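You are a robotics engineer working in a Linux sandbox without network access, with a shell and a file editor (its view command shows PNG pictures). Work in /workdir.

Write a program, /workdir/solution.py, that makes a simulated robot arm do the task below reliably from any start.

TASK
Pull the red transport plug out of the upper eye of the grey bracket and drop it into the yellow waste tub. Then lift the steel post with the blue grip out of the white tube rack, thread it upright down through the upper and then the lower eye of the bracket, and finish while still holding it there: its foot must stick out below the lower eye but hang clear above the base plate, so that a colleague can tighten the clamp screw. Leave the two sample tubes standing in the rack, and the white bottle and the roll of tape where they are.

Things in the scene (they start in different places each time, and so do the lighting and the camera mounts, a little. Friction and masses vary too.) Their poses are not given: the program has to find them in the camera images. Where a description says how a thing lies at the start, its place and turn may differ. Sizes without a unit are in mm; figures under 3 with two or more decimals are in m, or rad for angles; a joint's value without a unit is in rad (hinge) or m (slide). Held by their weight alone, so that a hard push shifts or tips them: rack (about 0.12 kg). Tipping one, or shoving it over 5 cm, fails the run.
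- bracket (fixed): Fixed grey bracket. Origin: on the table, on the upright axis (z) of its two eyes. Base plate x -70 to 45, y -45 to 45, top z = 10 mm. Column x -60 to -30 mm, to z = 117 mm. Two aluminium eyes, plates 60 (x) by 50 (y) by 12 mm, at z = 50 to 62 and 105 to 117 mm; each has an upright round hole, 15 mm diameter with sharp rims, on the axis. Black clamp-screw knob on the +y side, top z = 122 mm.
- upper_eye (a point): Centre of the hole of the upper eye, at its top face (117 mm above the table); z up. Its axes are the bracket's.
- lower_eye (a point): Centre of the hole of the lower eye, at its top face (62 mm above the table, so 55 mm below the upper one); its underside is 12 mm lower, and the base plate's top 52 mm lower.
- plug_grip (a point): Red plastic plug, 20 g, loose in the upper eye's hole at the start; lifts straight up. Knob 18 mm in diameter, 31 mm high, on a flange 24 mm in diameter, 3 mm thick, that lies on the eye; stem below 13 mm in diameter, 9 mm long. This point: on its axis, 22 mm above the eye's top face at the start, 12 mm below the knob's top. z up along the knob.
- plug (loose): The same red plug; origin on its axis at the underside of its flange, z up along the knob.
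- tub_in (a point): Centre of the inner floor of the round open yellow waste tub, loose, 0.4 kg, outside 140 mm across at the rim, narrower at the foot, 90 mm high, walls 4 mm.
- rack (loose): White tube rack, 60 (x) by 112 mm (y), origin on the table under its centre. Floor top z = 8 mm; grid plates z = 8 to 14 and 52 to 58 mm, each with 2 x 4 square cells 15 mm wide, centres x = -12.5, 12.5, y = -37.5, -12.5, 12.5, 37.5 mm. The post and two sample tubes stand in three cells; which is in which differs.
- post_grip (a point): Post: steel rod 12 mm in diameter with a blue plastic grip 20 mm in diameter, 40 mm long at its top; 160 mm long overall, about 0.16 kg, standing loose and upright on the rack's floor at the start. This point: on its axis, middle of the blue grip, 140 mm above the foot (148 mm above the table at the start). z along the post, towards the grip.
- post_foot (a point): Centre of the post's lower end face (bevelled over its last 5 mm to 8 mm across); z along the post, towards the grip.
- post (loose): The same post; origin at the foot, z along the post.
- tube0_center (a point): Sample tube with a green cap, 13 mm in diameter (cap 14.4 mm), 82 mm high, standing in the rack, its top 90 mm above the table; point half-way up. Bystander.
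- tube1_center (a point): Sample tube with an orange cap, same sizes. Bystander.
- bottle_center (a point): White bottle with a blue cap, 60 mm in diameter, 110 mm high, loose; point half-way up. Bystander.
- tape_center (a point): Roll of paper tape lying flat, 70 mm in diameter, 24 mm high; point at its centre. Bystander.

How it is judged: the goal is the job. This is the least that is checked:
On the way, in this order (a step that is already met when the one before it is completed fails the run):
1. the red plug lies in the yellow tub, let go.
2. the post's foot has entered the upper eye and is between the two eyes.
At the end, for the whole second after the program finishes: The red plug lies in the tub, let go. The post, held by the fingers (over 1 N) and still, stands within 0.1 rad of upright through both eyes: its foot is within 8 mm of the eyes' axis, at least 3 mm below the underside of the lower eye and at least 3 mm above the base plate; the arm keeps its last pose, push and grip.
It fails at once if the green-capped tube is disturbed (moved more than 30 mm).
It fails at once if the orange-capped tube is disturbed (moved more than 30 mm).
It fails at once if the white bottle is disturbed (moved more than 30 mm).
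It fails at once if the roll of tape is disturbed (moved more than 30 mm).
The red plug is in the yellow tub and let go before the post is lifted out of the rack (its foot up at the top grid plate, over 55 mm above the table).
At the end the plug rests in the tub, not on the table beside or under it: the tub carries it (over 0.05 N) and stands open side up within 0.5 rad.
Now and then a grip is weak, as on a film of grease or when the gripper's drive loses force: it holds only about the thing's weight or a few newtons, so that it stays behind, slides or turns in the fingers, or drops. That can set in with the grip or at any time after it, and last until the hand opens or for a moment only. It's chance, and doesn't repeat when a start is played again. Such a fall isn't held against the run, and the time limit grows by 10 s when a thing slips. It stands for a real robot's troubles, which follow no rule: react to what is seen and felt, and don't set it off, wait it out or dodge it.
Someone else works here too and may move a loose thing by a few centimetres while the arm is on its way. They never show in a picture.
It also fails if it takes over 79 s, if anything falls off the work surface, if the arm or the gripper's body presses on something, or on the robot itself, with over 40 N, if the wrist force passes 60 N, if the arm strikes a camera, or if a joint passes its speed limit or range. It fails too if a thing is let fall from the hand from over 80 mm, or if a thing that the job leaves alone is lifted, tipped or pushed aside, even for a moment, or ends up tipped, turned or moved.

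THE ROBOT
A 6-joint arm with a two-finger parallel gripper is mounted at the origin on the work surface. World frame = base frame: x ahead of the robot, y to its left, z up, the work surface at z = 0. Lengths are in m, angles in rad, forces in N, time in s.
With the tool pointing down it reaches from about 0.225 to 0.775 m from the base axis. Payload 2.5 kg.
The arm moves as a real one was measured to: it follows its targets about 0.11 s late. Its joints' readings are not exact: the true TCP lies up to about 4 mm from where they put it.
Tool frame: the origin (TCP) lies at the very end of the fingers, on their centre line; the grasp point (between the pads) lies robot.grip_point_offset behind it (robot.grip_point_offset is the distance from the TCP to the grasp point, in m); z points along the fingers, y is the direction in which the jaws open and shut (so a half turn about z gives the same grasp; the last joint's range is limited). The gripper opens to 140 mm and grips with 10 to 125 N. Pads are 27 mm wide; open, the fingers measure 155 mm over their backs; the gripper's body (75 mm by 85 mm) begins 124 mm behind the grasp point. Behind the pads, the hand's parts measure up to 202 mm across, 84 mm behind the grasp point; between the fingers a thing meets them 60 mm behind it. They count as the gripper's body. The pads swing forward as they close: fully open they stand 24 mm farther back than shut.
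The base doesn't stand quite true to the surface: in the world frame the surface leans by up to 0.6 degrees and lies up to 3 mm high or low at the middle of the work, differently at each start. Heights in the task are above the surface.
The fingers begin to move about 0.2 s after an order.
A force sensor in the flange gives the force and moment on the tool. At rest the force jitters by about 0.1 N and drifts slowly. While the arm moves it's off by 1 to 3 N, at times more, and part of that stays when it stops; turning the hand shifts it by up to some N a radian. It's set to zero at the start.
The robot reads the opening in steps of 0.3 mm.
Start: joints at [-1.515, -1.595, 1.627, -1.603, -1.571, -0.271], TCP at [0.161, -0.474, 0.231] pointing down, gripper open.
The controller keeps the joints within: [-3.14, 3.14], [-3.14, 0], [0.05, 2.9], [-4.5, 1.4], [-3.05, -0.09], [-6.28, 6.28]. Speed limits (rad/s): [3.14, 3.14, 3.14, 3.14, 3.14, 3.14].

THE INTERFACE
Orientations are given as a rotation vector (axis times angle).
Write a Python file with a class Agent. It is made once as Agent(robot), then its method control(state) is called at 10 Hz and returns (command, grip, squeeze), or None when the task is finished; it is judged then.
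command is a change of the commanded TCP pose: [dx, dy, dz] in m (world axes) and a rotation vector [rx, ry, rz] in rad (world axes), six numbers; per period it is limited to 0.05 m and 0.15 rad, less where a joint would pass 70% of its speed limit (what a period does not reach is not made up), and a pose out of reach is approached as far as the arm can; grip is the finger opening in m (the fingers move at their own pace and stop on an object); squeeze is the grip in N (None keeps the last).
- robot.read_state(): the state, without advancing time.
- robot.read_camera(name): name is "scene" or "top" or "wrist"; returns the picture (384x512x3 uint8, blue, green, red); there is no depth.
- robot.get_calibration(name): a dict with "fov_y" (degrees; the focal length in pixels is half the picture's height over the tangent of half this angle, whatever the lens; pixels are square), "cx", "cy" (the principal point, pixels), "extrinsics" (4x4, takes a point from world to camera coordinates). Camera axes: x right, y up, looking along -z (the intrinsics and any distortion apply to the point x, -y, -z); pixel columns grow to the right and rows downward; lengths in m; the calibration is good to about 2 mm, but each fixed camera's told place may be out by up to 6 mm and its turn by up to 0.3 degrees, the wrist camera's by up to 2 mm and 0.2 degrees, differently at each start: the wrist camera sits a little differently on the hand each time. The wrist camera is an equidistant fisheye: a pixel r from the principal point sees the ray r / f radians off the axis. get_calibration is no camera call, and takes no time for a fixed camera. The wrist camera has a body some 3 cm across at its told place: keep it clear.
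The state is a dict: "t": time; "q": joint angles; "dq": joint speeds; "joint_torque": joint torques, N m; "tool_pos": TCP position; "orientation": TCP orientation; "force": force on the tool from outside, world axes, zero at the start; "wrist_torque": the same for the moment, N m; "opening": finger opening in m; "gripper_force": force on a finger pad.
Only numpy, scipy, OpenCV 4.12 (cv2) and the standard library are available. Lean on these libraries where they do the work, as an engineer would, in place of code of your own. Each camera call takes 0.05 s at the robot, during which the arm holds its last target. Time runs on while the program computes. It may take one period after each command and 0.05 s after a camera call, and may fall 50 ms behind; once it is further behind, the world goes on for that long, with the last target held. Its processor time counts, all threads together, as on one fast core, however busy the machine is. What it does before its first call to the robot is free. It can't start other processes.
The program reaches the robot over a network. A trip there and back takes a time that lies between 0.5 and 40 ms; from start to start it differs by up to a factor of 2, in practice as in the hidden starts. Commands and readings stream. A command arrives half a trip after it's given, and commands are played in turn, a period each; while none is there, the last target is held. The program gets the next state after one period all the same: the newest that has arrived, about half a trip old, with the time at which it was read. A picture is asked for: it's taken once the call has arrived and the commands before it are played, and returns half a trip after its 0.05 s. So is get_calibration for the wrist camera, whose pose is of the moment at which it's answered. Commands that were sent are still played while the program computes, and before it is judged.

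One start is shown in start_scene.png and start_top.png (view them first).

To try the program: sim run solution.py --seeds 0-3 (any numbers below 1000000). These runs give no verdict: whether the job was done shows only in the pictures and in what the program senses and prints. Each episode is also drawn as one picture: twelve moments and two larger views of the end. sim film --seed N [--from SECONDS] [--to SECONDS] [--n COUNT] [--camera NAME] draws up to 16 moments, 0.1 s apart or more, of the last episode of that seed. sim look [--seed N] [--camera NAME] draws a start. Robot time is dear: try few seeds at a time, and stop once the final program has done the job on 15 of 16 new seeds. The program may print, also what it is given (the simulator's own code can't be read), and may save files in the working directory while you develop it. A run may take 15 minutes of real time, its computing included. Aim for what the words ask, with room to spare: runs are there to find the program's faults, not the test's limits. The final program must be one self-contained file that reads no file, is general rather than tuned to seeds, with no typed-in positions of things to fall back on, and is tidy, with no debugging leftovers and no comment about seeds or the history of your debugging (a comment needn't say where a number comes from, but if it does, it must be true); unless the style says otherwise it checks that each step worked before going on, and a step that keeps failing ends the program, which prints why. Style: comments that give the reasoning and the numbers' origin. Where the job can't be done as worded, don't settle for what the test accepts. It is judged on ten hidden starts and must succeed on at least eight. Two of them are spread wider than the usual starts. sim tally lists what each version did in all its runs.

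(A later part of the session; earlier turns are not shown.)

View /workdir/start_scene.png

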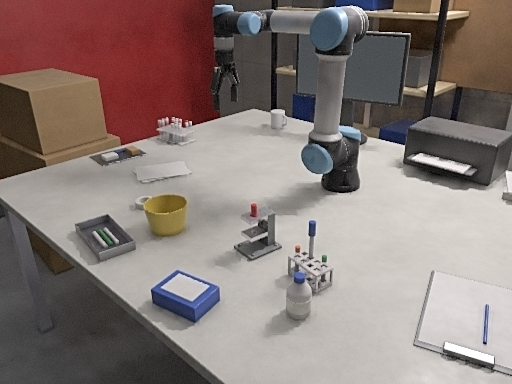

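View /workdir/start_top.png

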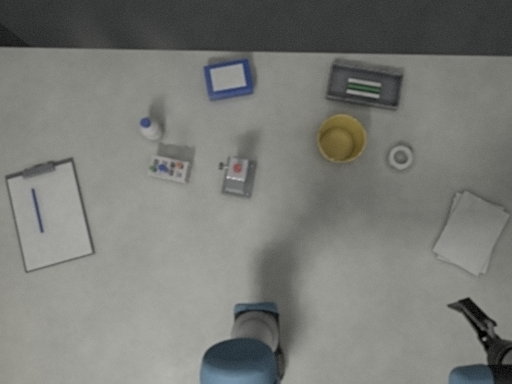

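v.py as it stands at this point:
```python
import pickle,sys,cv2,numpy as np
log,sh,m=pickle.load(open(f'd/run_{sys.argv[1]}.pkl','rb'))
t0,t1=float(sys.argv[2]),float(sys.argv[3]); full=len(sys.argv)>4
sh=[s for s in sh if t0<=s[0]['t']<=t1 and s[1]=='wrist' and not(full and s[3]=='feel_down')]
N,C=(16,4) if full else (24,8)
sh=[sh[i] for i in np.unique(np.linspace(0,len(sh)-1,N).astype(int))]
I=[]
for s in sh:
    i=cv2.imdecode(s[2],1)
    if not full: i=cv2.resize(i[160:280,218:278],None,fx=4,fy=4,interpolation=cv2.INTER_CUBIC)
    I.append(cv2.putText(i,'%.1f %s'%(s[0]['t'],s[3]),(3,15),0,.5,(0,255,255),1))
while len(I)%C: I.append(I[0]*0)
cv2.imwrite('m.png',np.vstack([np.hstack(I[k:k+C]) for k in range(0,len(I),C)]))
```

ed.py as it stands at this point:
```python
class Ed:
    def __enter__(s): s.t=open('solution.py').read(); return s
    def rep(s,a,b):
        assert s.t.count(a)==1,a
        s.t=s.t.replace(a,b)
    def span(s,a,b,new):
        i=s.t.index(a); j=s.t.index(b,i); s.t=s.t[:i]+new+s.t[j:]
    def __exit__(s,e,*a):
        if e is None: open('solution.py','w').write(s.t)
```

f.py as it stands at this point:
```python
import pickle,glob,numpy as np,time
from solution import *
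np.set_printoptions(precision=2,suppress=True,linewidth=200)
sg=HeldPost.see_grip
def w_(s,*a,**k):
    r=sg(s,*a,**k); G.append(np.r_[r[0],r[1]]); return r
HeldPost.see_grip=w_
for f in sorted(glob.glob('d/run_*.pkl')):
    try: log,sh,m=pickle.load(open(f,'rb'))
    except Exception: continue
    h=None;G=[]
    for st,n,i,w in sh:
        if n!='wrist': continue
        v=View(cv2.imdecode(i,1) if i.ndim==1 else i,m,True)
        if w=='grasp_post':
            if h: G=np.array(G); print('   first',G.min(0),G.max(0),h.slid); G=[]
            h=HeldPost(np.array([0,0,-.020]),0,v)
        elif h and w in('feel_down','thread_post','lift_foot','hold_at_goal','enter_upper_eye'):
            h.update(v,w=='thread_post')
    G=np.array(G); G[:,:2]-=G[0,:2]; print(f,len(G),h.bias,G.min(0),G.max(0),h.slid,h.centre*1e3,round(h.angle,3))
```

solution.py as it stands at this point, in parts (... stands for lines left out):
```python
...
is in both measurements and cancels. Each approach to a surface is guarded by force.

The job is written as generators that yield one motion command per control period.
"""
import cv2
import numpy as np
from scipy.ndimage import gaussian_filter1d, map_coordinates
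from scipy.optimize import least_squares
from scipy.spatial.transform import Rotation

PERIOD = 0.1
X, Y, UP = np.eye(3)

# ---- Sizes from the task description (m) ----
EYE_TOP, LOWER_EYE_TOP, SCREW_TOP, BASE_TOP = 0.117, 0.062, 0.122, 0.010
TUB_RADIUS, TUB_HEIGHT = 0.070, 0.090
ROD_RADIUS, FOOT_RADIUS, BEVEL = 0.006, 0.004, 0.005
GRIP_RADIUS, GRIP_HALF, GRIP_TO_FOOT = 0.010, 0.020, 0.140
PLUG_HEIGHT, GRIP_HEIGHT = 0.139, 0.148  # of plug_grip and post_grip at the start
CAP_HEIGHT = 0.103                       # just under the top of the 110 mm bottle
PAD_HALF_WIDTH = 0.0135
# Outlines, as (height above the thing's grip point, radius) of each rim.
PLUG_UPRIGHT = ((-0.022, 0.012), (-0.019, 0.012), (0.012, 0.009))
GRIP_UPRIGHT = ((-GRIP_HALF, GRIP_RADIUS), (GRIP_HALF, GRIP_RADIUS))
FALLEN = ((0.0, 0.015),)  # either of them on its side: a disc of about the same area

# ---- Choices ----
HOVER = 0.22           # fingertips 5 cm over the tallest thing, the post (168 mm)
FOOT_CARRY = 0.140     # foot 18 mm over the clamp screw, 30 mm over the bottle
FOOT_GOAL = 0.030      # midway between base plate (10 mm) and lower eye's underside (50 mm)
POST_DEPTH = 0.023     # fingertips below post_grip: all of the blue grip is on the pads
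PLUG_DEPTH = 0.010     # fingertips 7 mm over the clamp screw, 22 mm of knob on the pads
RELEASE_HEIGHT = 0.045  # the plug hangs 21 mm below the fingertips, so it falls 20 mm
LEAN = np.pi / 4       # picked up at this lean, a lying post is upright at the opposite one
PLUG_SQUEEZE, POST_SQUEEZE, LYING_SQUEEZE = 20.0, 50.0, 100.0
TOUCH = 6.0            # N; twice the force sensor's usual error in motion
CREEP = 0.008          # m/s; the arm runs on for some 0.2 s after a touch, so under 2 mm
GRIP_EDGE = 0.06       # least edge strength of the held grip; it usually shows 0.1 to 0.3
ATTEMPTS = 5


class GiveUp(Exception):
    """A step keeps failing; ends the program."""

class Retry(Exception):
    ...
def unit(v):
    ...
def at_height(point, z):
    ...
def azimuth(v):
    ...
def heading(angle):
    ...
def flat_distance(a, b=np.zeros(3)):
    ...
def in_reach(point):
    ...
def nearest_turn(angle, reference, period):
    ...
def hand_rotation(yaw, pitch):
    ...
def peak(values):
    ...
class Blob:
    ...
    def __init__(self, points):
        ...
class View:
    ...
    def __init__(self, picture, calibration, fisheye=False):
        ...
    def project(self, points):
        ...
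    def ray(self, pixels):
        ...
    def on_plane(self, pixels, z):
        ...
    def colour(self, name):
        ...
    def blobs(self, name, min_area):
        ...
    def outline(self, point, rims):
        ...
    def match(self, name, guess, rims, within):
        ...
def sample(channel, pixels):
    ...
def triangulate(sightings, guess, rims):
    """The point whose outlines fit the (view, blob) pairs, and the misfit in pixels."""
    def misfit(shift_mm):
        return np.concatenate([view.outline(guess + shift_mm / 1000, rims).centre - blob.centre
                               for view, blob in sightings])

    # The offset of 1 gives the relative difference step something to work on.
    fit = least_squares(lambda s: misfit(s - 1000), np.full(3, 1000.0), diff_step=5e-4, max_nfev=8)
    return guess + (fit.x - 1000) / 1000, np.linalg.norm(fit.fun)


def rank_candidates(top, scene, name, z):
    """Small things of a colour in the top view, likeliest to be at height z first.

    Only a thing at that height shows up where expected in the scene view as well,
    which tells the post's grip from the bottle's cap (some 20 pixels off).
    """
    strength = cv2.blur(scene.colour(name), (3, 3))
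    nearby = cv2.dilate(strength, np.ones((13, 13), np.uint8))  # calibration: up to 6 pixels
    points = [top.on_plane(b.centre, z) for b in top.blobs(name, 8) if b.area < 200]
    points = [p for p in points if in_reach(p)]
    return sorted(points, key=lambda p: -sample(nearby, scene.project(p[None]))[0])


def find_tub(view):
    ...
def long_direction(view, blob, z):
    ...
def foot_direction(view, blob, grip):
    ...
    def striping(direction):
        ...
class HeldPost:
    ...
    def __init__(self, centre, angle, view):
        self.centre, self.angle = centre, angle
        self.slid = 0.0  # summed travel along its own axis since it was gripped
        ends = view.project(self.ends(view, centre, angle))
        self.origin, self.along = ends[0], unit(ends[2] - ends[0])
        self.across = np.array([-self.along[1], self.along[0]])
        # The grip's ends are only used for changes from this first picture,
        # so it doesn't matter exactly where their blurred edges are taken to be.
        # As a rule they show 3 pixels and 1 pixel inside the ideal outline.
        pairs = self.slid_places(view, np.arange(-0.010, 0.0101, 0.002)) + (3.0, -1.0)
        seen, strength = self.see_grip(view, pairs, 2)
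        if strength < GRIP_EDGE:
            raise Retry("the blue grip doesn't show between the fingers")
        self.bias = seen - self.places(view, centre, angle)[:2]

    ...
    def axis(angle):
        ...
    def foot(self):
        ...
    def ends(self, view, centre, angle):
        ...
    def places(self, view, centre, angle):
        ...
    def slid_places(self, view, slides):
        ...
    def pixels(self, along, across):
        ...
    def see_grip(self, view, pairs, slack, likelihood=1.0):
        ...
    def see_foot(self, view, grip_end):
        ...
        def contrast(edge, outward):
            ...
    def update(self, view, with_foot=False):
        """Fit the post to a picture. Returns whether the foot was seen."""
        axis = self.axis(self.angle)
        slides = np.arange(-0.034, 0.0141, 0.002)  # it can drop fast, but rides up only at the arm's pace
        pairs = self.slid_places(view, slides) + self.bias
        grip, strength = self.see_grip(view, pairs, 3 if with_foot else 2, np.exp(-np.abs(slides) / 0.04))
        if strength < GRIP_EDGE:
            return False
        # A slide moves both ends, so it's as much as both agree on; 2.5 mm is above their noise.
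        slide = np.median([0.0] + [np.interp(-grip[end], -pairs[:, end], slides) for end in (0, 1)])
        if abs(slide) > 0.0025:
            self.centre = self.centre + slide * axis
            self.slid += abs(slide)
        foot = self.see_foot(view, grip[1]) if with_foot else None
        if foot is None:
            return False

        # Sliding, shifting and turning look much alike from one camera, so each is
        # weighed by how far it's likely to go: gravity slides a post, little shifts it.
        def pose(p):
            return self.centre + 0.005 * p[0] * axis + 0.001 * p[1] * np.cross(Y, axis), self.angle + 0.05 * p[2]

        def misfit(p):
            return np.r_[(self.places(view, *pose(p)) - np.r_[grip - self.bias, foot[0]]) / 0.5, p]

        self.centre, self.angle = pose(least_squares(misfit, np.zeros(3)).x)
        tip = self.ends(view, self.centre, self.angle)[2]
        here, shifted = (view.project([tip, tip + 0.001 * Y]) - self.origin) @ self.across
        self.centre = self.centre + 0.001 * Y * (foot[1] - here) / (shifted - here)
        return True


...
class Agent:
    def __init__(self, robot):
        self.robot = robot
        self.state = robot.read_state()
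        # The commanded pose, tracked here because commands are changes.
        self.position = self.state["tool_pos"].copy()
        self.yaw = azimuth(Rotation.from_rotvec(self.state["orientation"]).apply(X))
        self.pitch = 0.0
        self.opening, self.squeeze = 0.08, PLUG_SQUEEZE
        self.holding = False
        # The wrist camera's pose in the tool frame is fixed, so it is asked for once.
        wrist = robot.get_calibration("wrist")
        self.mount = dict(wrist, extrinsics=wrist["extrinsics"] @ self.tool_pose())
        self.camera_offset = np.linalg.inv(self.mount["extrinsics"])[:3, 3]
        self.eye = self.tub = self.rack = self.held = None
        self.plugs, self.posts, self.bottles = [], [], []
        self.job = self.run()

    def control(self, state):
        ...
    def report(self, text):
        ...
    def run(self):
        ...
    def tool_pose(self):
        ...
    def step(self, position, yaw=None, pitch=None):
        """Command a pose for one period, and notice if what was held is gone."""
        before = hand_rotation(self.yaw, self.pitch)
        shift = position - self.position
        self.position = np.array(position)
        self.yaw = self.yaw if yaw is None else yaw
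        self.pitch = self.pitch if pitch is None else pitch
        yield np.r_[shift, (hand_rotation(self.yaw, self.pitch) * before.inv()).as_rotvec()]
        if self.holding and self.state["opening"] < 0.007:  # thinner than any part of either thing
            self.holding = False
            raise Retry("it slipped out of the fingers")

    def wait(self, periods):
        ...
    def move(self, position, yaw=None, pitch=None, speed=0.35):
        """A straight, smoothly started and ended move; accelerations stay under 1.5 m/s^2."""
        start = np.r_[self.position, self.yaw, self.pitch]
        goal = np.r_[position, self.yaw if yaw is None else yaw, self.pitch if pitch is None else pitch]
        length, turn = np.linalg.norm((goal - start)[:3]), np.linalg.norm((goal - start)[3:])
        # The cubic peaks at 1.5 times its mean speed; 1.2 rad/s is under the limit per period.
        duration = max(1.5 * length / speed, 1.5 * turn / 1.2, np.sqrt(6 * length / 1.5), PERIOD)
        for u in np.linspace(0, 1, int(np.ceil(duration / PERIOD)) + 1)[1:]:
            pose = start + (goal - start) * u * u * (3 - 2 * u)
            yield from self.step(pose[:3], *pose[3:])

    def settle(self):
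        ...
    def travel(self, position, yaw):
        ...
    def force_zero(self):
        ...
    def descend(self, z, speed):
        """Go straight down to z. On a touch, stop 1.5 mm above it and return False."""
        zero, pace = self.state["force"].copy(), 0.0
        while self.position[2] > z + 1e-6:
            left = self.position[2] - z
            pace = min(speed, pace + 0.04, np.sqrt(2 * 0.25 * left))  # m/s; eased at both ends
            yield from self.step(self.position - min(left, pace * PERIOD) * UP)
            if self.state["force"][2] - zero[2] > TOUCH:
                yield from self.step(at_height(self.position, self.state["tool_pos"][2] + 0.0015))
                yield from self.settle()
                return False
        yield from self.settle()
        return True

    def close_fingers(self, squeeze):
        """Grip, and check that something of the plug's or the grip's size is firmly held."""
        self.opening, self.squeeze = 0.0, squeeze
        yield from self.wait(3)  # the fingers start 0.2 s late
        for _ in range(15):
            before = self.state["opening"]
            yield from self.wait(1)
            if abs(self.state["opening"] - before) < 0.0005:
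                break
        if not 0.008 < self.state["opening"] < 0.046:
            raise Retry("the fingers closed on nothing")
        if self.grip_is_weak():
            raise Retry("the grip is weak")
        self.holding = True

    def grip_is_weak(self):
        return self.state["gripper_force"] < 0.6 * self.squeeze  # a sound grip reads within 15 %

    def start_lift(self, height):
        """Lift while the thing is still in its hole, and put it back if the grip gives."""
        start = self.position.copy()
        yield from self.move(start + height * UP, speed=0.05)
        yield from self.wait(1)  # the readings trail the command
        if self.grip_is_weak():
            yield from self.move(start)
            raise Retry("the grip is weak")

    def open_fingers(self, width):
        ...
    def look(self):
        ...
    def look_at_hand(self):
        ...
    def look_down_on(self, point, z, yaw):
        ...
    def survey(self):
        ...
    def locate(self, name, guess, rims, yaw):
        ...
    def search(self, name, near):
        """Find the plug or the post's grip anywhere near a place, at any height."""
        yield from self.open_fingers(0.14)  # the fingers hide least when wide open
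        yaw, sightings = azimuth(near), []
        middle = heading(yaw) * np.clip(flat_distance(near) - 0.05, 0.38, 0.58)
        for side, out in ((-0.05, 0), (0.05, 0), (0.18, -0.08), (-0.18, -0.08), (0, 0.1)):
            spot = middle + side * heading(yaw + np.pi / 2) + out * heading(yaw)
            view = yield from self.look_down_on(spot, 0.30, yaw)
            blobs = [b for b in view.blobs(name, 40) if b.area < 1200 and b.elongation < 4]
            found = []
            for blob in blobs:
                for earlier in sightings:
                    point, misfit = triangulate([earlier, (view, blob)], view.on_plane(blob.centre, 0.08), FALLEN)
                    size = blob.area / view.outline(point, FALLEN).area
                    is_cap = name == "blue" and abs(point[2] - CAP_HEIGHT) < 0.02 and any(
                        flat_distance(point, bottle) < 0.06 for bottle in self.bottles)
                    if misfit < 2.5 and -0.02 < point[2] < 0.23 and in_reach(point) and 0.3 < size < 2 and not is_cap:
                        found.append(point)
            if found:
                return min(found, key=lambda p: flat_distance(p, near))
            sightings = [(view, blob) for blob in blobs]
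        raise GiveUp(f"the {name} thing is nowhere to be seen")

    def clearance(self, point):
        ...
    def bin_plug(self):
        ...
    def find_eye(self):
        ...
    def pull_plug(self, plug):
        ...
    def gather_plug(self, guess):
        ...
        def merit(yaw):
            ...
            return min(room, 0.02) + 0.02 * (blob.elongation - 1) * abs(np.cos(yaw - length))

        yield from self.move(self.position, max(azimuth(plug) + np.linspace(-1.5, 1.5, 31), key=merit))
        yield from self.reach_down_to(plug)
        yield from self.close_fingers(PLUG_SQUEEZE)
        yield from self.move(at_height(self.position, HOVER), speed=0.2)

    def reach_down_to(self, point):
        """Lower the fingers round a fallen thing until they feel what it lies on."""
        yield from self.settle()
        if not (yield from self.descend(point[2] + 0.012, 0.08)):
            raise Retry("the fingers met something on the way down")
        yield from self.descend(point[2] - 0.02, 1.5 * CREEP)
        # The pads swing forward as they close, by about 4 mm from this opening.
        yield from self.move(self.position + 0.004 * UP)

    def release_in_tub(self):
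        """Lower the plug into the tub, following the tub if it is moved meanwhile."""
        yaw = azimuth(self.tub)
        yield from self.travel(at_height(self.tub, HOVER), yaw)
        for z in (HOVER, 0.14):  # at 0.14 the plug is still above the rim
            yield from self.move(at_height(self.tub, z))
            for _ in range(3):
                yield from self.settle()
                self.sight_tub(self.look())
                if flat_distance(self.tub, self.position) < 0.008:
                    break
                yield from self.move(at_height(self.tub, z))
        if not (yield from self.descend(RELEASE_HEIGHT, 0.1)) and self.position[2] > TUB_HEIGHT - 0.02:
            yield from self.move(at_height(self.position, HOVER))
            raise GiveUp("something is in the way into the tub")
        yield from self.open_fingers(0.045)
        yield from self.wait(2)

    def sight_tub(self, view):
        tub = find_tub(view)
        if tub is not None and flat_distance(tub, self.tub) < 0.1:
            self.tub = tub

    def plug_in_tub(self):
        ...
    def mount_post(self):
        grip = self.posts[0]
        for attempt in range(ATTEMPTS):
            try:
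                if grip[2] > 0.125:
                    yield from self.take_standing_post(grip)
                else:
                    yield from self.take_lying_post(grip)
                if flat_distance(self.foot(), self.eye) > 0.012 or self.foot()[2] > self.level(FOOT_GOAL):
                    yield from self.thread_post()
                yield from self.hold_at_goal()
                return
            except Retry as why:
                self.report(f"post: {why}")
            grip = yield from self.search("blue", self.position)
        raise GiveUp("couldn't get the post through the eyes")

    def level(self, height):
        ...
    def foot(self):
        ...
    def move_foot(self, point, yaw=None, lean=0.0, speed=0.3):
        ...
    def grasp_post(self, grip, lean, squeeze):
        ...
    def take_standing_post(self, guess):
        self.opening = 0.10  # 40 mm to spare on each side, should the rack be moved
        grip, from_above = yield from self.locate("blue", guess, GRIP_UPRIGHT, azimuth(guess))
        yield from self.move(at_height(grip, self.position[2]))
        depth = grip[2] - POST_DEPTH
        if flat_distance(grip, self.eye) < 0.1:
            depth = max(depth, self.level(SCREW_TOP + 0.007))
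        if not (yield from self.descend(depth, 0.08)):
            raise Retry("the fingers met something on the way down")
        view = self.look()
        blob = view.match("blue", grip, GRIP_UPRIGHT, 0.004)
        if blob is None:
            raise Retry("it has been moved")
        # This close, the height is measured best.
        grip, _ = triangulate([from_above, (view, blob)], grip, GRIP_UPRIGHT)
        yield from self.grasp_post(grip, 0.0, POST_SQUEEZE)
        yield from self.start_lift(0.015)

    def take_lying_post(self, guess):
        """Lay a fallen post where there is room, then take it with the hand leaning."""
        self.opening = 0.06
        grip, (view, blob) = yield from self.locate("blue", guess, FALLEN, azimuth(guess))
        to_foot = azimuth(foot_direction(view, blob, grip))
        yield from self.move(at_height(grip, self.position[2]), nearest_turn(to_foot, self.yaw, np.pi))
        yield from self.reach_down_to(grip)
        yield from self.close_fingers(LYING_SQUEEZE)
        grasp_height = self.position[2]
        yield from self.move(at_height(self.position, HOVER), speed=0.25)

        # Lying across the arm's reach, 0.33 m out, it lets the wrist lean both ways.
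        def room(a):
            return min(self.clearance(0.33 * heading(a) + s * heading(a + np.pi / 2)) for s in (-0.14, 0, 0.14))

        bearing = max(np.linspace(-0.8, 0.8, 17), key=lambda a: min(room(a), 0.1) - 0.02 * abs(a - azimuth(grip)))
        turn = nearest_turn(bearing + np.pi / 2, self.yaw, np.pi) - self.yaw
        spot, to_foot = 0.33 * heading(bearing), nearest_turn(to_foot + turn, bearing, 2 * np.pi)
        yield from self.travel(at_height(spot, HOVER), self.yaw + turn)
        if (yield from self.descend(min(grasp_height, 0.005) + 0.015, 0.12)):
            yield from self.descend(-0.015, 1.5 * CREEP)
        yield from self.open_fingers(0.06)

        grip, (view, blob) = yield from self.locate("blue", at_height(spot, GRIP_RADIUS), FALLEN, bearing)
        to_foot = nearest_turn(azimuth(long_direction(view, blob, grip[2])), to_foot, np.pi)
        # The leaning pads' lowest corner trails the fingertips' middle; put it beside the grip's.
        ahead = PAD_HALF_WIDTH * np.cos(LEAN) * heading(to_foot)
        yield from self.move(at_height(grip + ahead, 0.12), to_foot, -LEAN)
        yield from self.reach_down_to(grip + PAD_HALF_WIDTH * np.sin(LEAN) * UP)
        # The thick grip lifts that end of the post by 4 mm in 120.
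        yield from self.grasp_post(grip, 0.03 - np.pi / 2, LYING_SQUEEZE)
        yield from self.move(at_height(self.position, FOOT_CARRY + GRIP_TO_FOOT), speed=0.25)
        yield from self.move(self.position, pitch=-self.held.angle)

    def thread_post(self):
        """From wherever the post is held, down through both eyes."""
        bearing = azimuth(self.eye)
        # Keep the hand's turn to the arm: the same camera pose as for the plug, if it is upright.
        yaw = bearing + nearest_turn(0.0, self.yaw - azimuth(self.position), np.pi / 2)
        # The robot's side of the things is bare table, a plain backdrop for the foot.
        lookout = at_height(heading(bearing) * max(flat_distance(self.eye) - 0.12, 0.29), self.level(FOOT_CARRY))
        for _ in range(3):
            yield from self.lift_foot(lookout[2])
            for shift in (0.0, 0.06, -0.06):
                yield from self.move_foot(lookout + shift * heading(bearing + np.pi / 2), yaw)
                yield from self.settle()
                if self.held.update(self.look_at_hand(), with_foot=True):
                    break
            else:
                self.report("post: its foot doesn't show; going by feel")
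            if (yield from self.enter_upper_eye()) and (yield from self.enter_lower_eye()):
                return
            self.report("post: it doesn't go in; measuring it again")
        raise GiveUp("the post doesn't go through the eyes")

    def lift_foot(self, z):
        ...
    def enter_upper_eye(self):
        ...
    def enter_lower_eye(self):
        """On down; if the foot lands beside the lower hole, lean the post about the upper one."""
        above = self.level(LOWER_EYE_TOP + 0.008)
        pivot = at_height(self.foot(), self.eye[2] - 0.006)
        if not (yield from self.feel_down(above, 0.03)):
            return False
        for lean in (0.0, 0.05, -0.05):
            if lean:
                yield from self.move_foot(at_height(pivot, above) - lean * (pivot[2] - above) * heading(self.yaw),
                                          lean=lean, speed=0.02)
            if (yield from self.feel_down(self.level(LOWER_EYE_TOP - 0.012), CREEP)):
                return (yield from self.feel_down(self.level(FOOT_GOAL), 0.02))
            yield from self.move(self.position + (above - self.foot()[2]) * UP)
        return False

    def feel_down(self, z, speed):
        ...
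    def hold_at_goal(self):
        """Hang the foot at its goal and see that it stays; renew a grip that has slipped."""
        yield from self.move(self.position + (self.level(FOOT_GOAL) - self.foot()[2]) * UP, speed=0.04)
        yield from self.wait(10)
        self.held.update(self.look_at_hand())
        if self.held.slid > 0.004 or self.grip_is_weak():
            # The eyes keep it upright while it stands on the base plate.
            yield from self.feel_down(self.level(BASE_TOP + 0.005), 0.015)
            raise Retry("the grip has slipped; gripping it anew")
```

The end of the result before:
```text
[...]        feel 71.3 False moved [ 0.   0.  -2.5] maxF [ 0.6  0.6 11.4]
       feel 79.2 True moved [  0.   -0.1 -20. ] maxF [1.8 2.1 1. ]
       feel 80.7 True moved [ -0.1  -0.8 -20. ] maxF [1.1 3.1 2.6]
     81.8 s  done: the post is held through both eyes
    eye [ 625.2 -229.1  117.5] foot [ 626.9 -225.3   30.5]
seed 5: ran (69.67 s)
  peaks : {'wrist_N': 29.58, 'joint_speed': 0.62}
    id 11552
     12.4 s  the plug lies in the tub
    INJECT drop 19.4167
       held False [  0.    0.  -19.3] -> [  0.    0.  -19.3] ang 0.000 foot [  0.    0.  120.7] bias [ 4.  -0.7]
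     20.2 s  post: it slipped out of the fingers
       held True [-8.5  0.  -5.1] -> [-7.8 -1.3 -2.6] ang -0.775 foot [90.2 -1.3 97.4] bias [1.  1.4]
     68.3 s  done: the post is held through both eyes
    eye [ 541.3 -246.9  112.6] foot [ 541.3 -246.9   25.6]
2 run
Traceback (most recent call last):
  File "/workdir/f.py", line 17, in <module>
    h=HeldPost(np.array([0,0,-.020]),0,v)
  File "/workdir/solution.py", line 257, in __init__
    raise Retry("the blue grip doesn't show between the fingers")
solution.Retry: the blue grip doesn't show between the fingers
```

```bash
cd /workdir; cat > tl.py <<'E'
import pickle,sys,numpy as np,itertools
np.set_printoptions(precision=0,suppress=True,linewidth=200)
log,sh,m=pickle.load(open(f'd/run_{sys.argv[1]}.pkl','rb')); a,b=map(float,sys.argv[2:4])
for k,g in itertools.groupby([l for l in log if a<l[0]['t']<b],lambda l:[n for n in l[2][2:] if n not in('step','wait','move','settle','travel','force_zero')][:3]):
    g=list(g); F=np.array([l[0]['force'][2] for l in g]); print('%.1f %.1f'%(g[0][0]['t'],g[-1][0]['t']-g[0][0]['t']+.1),k,g[-1][1]*1e3,'Fz %.0f'%F.max(),'open %.0f gf %.0f'%(g[-1][0]['opening']*1e3,g[-1][0]['gripper_force']))
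E
python3 tl.py 529 16 83; python3 tl.py 17395 7 46; sim film --seed 4 --from 29 --to 82 --n 16; python3 v.py 17395 7 46 f
```

View /workdir/m.png

```text
16.1 0.4 ['take_standing_post', 'descend'] [569. -69. 131.] Fz 1 open 100 gf 0
16.5 0.8 ['take_standing_post', 'grasp_post', 'close_fingers'] [569. -69. 131.] Fz 3 open 18 gf 49
17.2 1.0 ['take_standing_post', 'start_lift'] [569. -69. 131.] Fz 3 open 20 gf 5
18.2 0.7 ['search', 'open_fingers'] [569. -69. 131.] Fz 1 open 117 gf 0
18.9 2.7 ['search', 'look_down_on'] [442.   7. 300.] Fz 1 open 140 gf 0
21.6 1.0 ['take_standing_post', 'locate', 'look_down_on'] [485. -49. 228.] Fz 2 open 100 gf 0
22.7 0.9 ['take_standing_post', 'locate'] [569. -69. 203.] Fz 1 open 100 gf 0
23.6 0.1 ['take_standing_post'] [569. -70. 203.] Fz 0 open 100 gf 0
23.8 1.2 ['take_standing_post', 'descend'] [569. -70. 133.] Fz 1 open 100 gf 0
25.0 0.8 ['take_standing_post', 'grasp_post', 'close_fingers'] [569. -70. 133.] Fz 2 open 18 gf 50
25.7 0.7 ['take_standing_post', 'start_lift'] [569. -70. 148.] Fz 2 open 18 gf 49
26.4 1.0 ['thread_post', 'thread_post', 'lift_foot'] [569. -70. 263.] Fz -1 open 18 gf 49
27.4 0.8 ['thread_post', 'thread_post', 'move_foot'] [ 513. -188.  263.] Fz -0 open 17 gf 54
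28.2 0.2 ['thread_post', 'thread_post'] [ 513. -188.  263.] Fz -2 open 17 gf 54
28.4 0.8 ['thread_post', 'thread_post', 'enter_upper_eye'] [ 625. -228.  262.] Fz 0 open 30 gf 0
29.3 0.8 ['search', 'open_fingers'] [ 625. -228.  262.] Fz 0 open 122 gf 0
30.1 2.1 ['search', 'look_down_on'] [ 485. -113.  300.] Fz 1 open 140 gf 0
32.3 1.2 ['take_lying_post', 'locate', 'look_down_on'] [365. -73. 220.] Fz 1 open 60 gf 0
33.4 1.0 ['take_lying_post', 'locate'] [ 446. -100.  195.] Fz 2 open 60 gf 0
34.4 1.4 ['take_lying_post'] [ 446. -100.  195.] Fz 1 open 60 gf 0
35.7 0.3 ['take_lying_post', 'reach_down_to'] [ 446. -100.  195.] Fz 0 open 60 gf 0
36.0 5.0 ['take_lying_post', 'reach_down_to', 'descend'] [ 446. -100.   -0.] Fz 31 open 60 gf 0
41.0 0.2 ['take_lying_post', 'reach_down_to'] [ 446. -100.    4.] Fz 0 open 60 gf 0
41.2 0.6 ['take_lying_post', 'close_fingers'] [ 446. -100.    4.] Fz 11 open 14 gf 100
41.8 2.4 ['take_lying_post'] [323. -66. 220.] Fz 5 open 14 gf 99
44.2 3.7 ['take_lying_post', 'descend'] [323. -66.   7.] Fz 8 open 14 gf 99
47.9 0.4 ['take_lying_post', 'open_fingers'] [323. -66.   7.] Fz -0 open 36 gf 0
48.3 3.3 ['take_lying_post', 'locate', 'look_down_on'] [242. -39. 220.] Fz 2 open 60 gf 0
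51.6 1.1 ['take_lying_post', 'locate'] [326. -65. 195.] Fz 1 open 60 gf 0
52.7 2.4 ['take_lying_post'] [324. -75. 120.] Fz 1 open 60 gf 0
55.0 0.3 ['take_lying_post', 'reach_down_to'] [324. -75. 120.] Fz -0 open 60 gf 0
55.4 3.9 ['take_lying_post', 'reach_down_to', 'descend'] [324. -75.  11.] Fz 10 open 60 gf 0
59.2 0.2 ['take_lying_post', 'reach_down_to'] [324. -75.  15.] Fz 1 open 60 gf 0
59.5 0.6 ['take_lying_post', 'grasp_post', 'close_fingers'] [324. -75.  15.] Fz 6 open 13 gf 99
60.0 3.7 ['take_lying_post'] [324. -75. 280.] Fz 3 open 13 gf 99
63.7 1.2 ['thread_post', 'thread_post', 'move_foot'] [ 512. -188.  271.] Fz -1 open 13 gf 99
64.9 0.2 ['thread_post', 'thread_post'] [ 512. -188.  271.] Fz -3 open 13 gf 99
65.1 9.3 ['thread_post', 'thread_post', 'enter_upper_eye'] [ 622. -225.  237.] Fz 9 open 13 gf 99
74.4 6.2 ['thread_post', 'thread_post', 'enter_lower_eye'] [ 622. -226.  164.] Fz 2 open 13 gf 100
80.7 1.1 ['hold_at_goal'] [ 622. -226.  164.] Fz 1 open 13 gf 100
81.8 0.1 [] [ 622. -226.  164.] Fz 1 open 13 gf 100
7.0 0.4 ['release_in_tub'] [553. 230. 220.] Fz -1 open 8 gf 0
7.4 0.8 ['search', 'open_fingers'] [553. 230. 220.] Fz 0 open 122 gf 0
8.2 2.2 ['search', 'look_down_on'] [405. 234. 300.] Fz 0 open 140 gf 0
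10.4 1.0 ['plug_in_tub', 'look_down_on'] [468. 226. 220.] Fz 0 open 140 gf 0
11.4 0.8 ['gather_plug', 'locate', 'look_down_on'] [472. 159. 220.] Fz -1 open 60 gf 0
12.3 0.9 ['gather_plug', 'locate'] [557. 174. 195.] Fz 0 open 60 gf 0
13.2 1.9 ['gather_plug'] [557. 174. 195.] Fz 0 open 60 gf 0
15.2 0.3 ['gather_plug', 'reach_down_to'] [557. 174. 195.] Fz 0 open 60 gf 0
15.5 5.1 ['gather_plug', 'reach_down_to', 'descend'] [557. 174.  -6.] Fz 15 open 60 gf 0
20.6 0.2 ['gather_plug', 'reach_down_to'] [557. 174.  -2.] Fz -1 open 60 gf 0
20.8 0.5 ['gather_plug', 'close_fingers'] [557. 174.  -2.] Fz -0 open 22 gf 19
21.3 0.5 ['gather_plug'] [557. 174.  45.] Fz -0 open 15 gf 0
21.8 0.8 ['search', 'open_fingers'] [557. 174.  45.] Fz 1 open 122 gf 0
22.6 4.2 ['search', 'look_down_on'] [410. 191. 300.] Fz 1 open 140 gf 0
26.7 1.0 ['plug_in_tub', 'look_down_on'] [458. 249. 220.] Fz -0 open 140 gf 0
27.8 1.0 ['gather_plug', 'locate', 'look_down_on'] [471. 159. 220.] Fz 0 open 60 gf 0
28.7 1.0 ['gather_plug', 'locate'] [556. 175. 195.] Fz 0 open 60 gf 0
29.7 2.0 ['gather_plug'] [556. 175. 195.] Fz 1 open 60 gf 0
31.6 0.3 ['gather_plug', 'reach_down_to'] [556. 175. 195.] Fz -0 open 60 gf 0
31.9 5.1 ['gather_plug', 'reach_down_to', 'descend'] [556. 175.  -6.] Fz 14 open 60 gf 0
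37.0 0.2 ['gather_plug', 'reach_down_to'] [556. 175.  -2.] Fz -0 open 60 gf 0
37.2 0.5 ['gather_plug', 'close_fingers'] [556. 175.  -2.] Fz 0 open 22 gf 19
37.7 1.7 ['gather_plug'] [556. 175. 220.] Fz 0 open 22 gf 19
39.4 3.2 ['release_in_tub'] [539. 280. 140.] Fz 1 open 22 gf 19
42.6 1.4 ['release_in_tub', 'descend'] [539. 280.  45.] Fz 1 open 21 gf 21
43.9 0.3 ['release_in_tub', 'open_fingers'] [539. 280.  45.] Fz -1 open 21 gf 21
44.2 0.2 ['release_in_tub'] [539. 280.  45.] Fz -0 open 45 gf 0
44.4 1.6 ['plug_in_tub', 'look_down_on'] [459. 249. 220.] Fz 1 open 45 gf 0
picture: /workdir/pics/part_0_4.png
```

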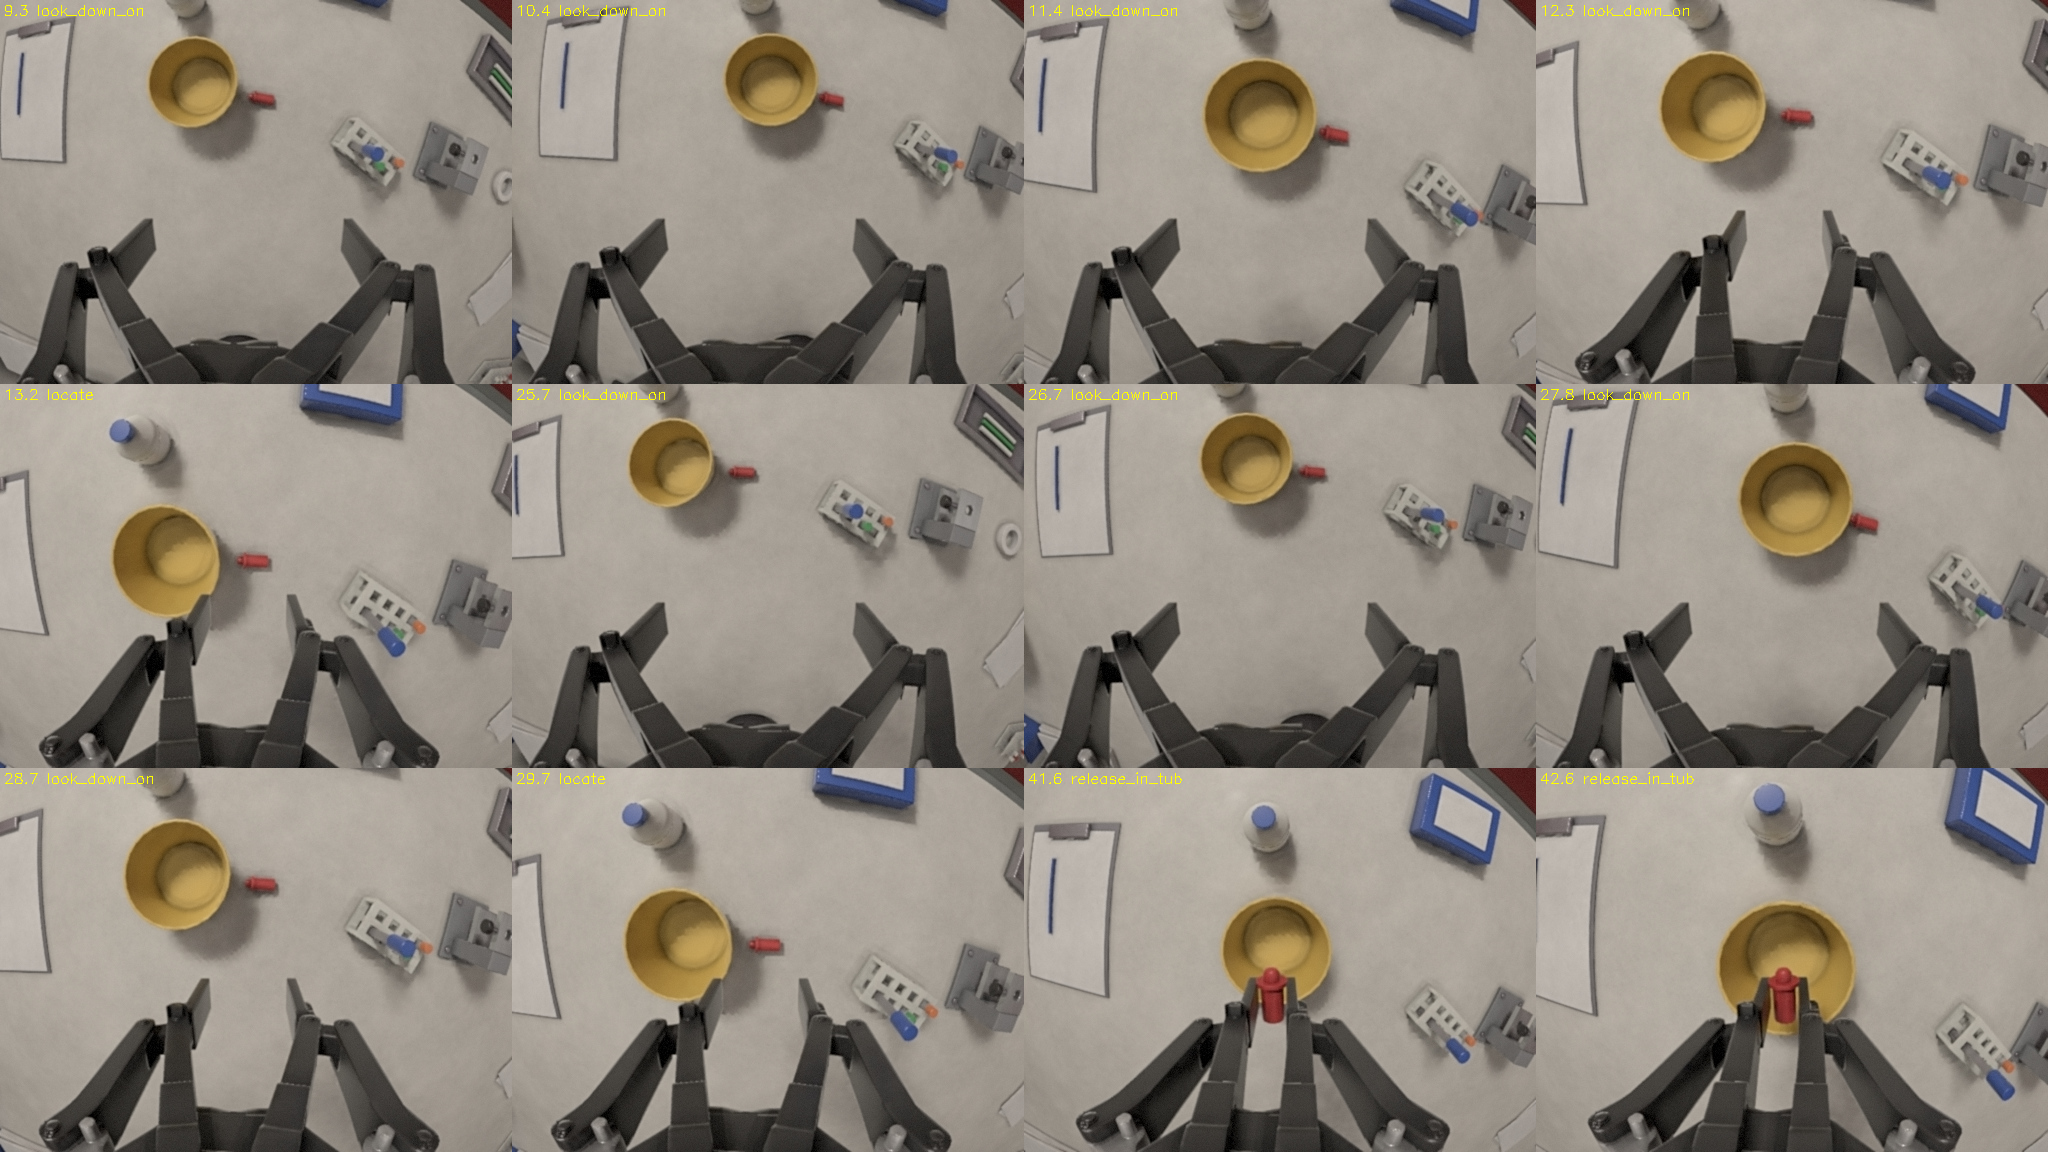

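```bash
cd /workdir; python3 - <<'E'
from ed import Ed
with Ed() as e:
    e.rep("import least_squares","import approx_fprime, least_squares")
    e.span("    def misfit(shift_mm)","\n\ndef rank_candidates",'''    def misfit(point):
        return np.concatenate([view.outline(point, rims).centre - blob.centre for view, blob in sightings])

    # Hulls are single precision, so slopes are taken over half a millimetre.
    fit = least_squares(misfit, guess, lambda p: approx_fprime(p, misfit, 0.0005), max_nfev=6)
    return fit.x, np.linalg.norm(fit.fun)
''')
    e.rep('''        if strength < GRIP_EDGE:
            raise Retry("the blue grip doesn't show between the fingers")
        self.bias = seen - self.places(view, centre, angle)[:2]
''','''        self.bias = seen - self.places(view, centre, angle)[:2] if strength > GRIP_EDGE else usual
''')
    e.rep('''        pairs = self.slid_places(view, np.arange(-0.010, 0.0101, 0.002)) + (3.0, -1.0)
''','''        usual = np.array([3.0, -1.0])
        pairs = self.slid_places(view, np.arange(-0.010, 0.0101, 0.002)) + usual
''')
    e.rep("GRIP_EDGE = 0.06 ","GRIP_EDGE = 0.05 ")
    e.rep("FOOT_CARRY = 0.140     # foot 18 mm over the clamp screw, 30 mm over the bottle","FOOT_CARRY = 0.155     # the foot clears the clamp screw even after a slide of 30 mm")
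    e.rep('''        # The cubic peaks at 1.5 times its mean speed; 1.2 rad/s is under the limit per period.
        duration = max(1.5 * length / speed, 1.5 * turn / 1.2,''','''        # The cubic peaks at 1.5 times its mean speed; 1.35 rad/s is under the limit per period.
        duration = max(1.5 * length / speed, 1.5 * turn / 1.35,''')
    e.rep('''            if self.state["force"][2] - zero[2] > TOUCH:
''','''            if self.state["force"][2] - zero[2] > TOUCH + 40 * speed:  # the error grows with speed
''')
    e.span("    def reach_down_to","    def release_in_tub",'''    def reach_down_to(self, point):
        """Lower the fingertips 8 mm past the middle of a fallen thing, 2 mm short of the table."""
        yield from self.settle()
        if not (yield from self.descend(point[2] + 0.002, 0.07)):
            raise Retry("the fingers met something on the way down")
        if not (yield from self.descend(point[2] - 0.008, CREEP)):
            # Leave room for the pads, which swing forward as they close.
            yield from self.move(self.position + 0.004 * UP)

''')
    e.span("        yaw = azimuth(self.tub)\n        yield from self.travel","    def sight_tub",'''        yield from self.travel(at_height(self.tub, HOVER), azimuth(self.tub))
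        yield from self.centre_on_tub(HOVER)
        for _ in range(3):
            yield from self.centre_on_tub(0.14)  # here the plug is still above the rim
            yield from self.descend(RELEASE_HEIGHT, 0.08)
            if self.position[2] < TUB_HEIGHT - 0.02:
                yield from self.open_fingers(0.045)
                yield from self.wait(2)
                return
            yield from self.move(at_height(self.position, 0.14))
        raise GiveUp("something is in the way into the tub")

    def centre_on_tub(self, z):
        for _ in range(3):
            yield from self.move(at_height(self.tub, z))
            yield from self.settle()
            self.sight_tub(self.look())
            if flat_distance(self.tub, self.position) < 0.008:
                return

''')
    e.span("                    is_cap =","                    if misfit < 2.5 and -0.02",'''                    is_cap = name == "blue" and abs(point[2] - CAP_HEIGHT) < 0.02
''')
    e.rep('''                if flat_distance(self.foot(), self.eye) > 0.012 or self.foot()[2] > self.level(FOOT_GOAL):
''','''                in_place = flat_distance(self.foot(), self.eye) < 0.012 and self.foot()[2] < self.level(0.04)
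                if not (in_place and self.foot_has_entered):
''')
    e.rep("        self.holding = False\n        # The wrist","        self.holding = self.foot_has_entered = False\n        # The wrist")
    e.rep('''        if not (yield from self.feel_down(above, 0.03)):
            return False
''','''        if not (yield from self.feel_down(above, 0.03)):
            return False
        self.foot_has_entered = True
''')
    e.rep('''        if self.grip_is_weak():
            yield from self.move(start)
            raise Retry("the grip is weak")
''','''        slid = 0.0
        if post is not None:
            post.update(self.look_at_hand())
            slid = post.slid
        if slid > 0 or self.grip_is_weak():
            yield from self.move(start + min(slid, height) * UP)
            raise Retry("the grip is weak")
''')
    e.rep("def start_lift(self, height):","def start_lift(self, height, post=None):")
    e.rep("self.start_lift(0.015)","self.start_lift(0.015, self.held)")
    e.rep('''        if (yield from self.descend(min(grasp_height, 0.005) + 0.015, 0.12)):
            yield from self.descend(-0.015, 1.5 * CREEP)
''','''        # If it lay on the table it goes back to that height, else to about the table's.
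        if (yield from self.descend(min(grasp_height, 0.005) + 0.012, 0.12)):
            yield from self.descend(min(grasp_height, 0.005), 1.5 * CREEP)
''')
    e.rep("at_height(spot, GRIP_RADIUS), FALLEN, bearing)","at_height(spot, GRIP_RADIUS), FALLEN, to_foot)")
    e.rep('''        yield from self.move(at_height(self.position, FOOT_CARRY + GRIP_TO_FOOT), speed=0.25)
        yield from self.move(self.position, pitch=-self.held.angle)
''','''        # The hand rises faster than the foot swings down, so the foot clears the table.
        yield from self.move(at_height(self.position, FOOT_CARRY + GRIP_TO_FOOT), pitch=-self.held.angle)
''')
    e.rep('''                if self.held.update(self.look_at_hand(), with_foot=True):
                    break
''','''                if self.held.update(self.look_at_hand(), with_foot=True):
                    if self.held.slid < 0.012:
                        self.held.slid = 0.0  # a short slide that has been measured does no harm
                    break
''')
    e.span('        yield from self.move(self.position + (self.level(FOOT_GOAL)',"            # The eyes keep",'''        yield from self.move(self.position + max(self.level(FOOT_GOAL) - self.foot()[2], 0) * UP, speed=0.04)
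        yield from self.wait(10)
        self.held.update(self.look_at_hand())
        if self.held.slid > 0 or self.grip_is_weak():
''')
    e.rep("# summed travel along its own axis since it was gripped","# summed travel along its own axis")
E
cat > g.py <<'E'
import pickle,glob,numpy as np
from solution import *
np.set_printoptions(precision=2,suppress=True,linewidth=200)
def T(st):
    p=np.eye(4); p[:3,:3]=Rotation.from_rotvec(st['orientation']).as_matrix(); p[:3,3]=st['tool_pos']; return p
for f in sorted(glob.glob('d/run_*.pkl')):
    try: log,sh,m=pickle.load(open(f,'rb'))
    except Exception: continue
    tt={round(l[0]['t'],3):l[2] for l in log}; out=[]
    for k,(st,n,i,w) in enumerate(sh):
        img=cv2.imdecode(i,1) if i.ndim==1 else i
        if n=='top':
            v=View(img,pickle.load(open('d/start0.pkl','rb'))['top'][1])
            for c in('red','blue'):
                ch=v.colour(c); out.append((c,[(int(b.area),round(float(ch[int(b.centre[1]+.5),int(b.centre[0]+.5)]),2)) for b in v.blobs(c,4) if b.area<200 and 90<b.centre[0]<420 and 80<b.centre[1]<260]))
        if n=='wrist' and w=='look_down_on':
            v=View(img,dict(m,extrinsics=m['extrinsics']@np.linalg.inv(T(st))),True); tub=find_tub(v)
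            if tub is not None and flat_distance(tub,v.origin)<.02: out.append(('tub',[(int(b.area),round(float(v.colour('red')[int(b.centre[1]),int(b.centre[0])]),2)) for b in v.blobs('red',10) if flat_distance(v.on_plane(b.centre,.015),tub)<.07]))
        if w=='take_standing_post':
            v=View(img,m,True); P=np.array([0,0,-.02]); b=min(v.blobs('blue',100),key=lambda b:np.linalg.norm(b.centre-v.project(P))); o=v.outline(P,GRIP_UPRIGHT); out.append(('at',round(b.area/o.area,2),b.centre-o.centre))
    print(f[6:],*out)
E
python3 g.py
```

```text
10814.pkl ('red', [(46, 0.32)]) ('blue', [(44, 0.29), (77, 0.31)]) ('tub', [(153, 0.51)]) ('at', 0.84, array([ 0.35, -0.3 ])) ('at', 0.8, array([0.84, 0.94]))
11264.pkl ('red', [(30, 0.33)]) ('blue', [(37, 0.28), (78, 0.3)]) ('tub', [(153, 0.41)]) ('at', 0.82, array([0.25, 0.42]))
11552.pkl ('red', [(60, 0.36)]) ('blue', [(48, 0.3), (81, 0.36)]) ('tub', [(171, 0.47)]) ('at', 0.82, array([ 0.15, -0.34]))
13104.pkl ('red', [(43, 0.3)]) ('blue', [(50, 0.29), (98, 0.37)]) ('tub', [(147, 0.43)]) ('at', 0.96, array([0.33, 0.82]))
14070.pkl ('red', [(48, 0.37)]) ('blue', [(46, 0.24), (88, 0.3)]) ('tub', [(155, 0.41)]) ('at', 0.93, array([0.44, 0.43]))
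14127.pkl ('red', [(45, 0.36)]) ('blue', [(49, 0.32), (83, 0.35)]) ('tub', [(163, 0.48)]) ('at', 0.83, array([ 0.45, -0.66]))
1420.pkl ('red', [(55, 0.39)]) ('blue', [(61, 0.32), (86, 0.29)]) ('tub', [(168, 0.45)]) ('at', 0.95, array([0.34, 0.16]))
14574.pkl ('red', [(51, 0.35)]) ('blue', [(59, 0.33), (105, 0.39)]) ('tub', [(133, 0.38)]) ('at', 0.81, array([ 0.53, -0.38]))
15940.pkl ('red', [(50, 0.38)]) ('blue', [(57, 0.29), (86, 0.35)]) ('tub', [(141, 0.45)]) ('at', 0.87, array([0.06, 0.57]))
16195.pkl ('red', [(42, 0.33)]) ('blue', [(44, 0.24), (69, 0.27)]) ('tub', [(172, 0.49)]) ('at', 0.72, array([ 0.09, -0.86]))
17395.pkl ('red', [(55, 0.35)]) ('blue', [(35, 0.28), (61, 0.2)]) ('tub', []) ('tub', [(314, 0.47)]) ('at', 0.89, array([0.09, 0.9 ]))
1769.pkl ('red', [(33, 0.25)]) ('blue', [(71, 0.29), (87, 0.35)]) ('tub', [(150, 0.37)]) ('at', 0.75, array([0.55, 0.09])) ('at', 0.92, array([0.78, 1.54]))
18145.pkl ('red', [(49, 0.35)]) ('blue', [(47, 0.25), (65, 0.24)]) ('tub', [(157, 0.43)]) ('at', 0.78, array([0.08, 0.01]))
22795.pkl ('red', [(47, 0.37)]) ('blue', [(74, 0.24), (48, 0.26)]) ('tub', [(246, 0.34)]) ('at', 0.87, array([-0.49,  0.33]))
22963.pkl ('red', [(63, 0.39)]) ('blue', [(62, 0.29), (90, 0.35)]) ('tub', [(125, 0.38)]) ('at', 0.82, array([ 0.74, -0.57])) ('at', 0.97, array([ 1.01, -0.96]))
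23151.pkl ('red', [(51, 0.39)]) ('blue', [(48, 0.28), (99, 0.36)]) ('tub', [(155, 0.45)]) ('at', 0.85, array([ 0.49, -0.27])) ('at', 0.81, array([-0.39,  0.77]))
25062.pkl ('red', [(42, 0.29)]) ('blue', [(54, 0.27), (87, 0.33)]) ('tub', [(154, 0.49)]) ('at', 0.78, array([0.52, 0.11]))
25176.pkl ('red', [(64, 0.34)]) ('blue', [(31, 0.22), (69, 0.25)]) ('tub', [(170, 0.45)]) ('at', 0.94, array([0.08, 0.89])) ('at', 0.94, array([0.33, 0.48]))
2708.pkl ('red', [(37, 0.36)]) ('blue', [(102, 0.38), (77, 0.35)]) ('tub', [(158, 0.44)]) ('at', 0.94, array([-0.15,  1.12]))
3582.pkl ('red', [(64, 0.38)]) ('blue', [(41, 0.29), (85, 0.35)]) ('tub', [(161, 0.47)]) ('at', 0.98, array([0.14, 0.58]))
39965.pkl ('red', [(38, 0.32)]) ('blue', [(66, 0.27), (83, 0.31)]) ('tub', [(144, 0.47)]) ('at', 0.85, array([ 0.59, -0.25]))
4096.pkl ('red', [(48, 0.37)]) ('blue', [(39, 0.28), (93, 0.34)]) ('tub', [(158, 0.46)]) ('at', 0.87, array([0.37, 1.21]))
529.pkl ('red', [(46, 0.32)]) ('blue', [(48, 0.27), (84, 0.33)]) ('tub', [(131, 0.39)]) ('at', 0.65, array([0.67, 0.13])) ('at', 0.64, array([ 0.72, -1.34]))
654.pkl ('red', [(57, 0.4)]) ('blue', [(48, 0.29), (84, 0.36)]) ('tub', [(182, 0.5)]) ('at', 0.96, array([0.34, 0.95]))
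6776.pkl ('red', [(39, 0.3)]) ('blue', [(28, 0.19), (66, 0.25)]) ('tub', [(182, 0.48)]) ('at', 0.91, array([ 0.92, -0.03])) ('at', 0.91, array([0.97, 0.04])) ('at', 0.98, array([ 1.2 , -0.21]))
6903.pkl ('red', [(20, 0.22)]) ('blue', [(57, 0.29), (74, 0.27)]) ('tub', [(167, 0.48)]) ('at', 0.85, array([0.59, 0.14]))
8624.pkl ('red', [(35, 0.26)]) ('blue', [(85, 0.3), (50, 0.25)]) ('tub', [(129, 0.34)]) ('at', 0.94, array([0.38, 0.86]))
9971.pkl ('red', [(55, 0.33)]) ('blue', [(62, 0.3), (90, 0.36)]) ('tub', [(168, 0.48)]) ('at', 0.84, array([0.69, 0.13]))
```

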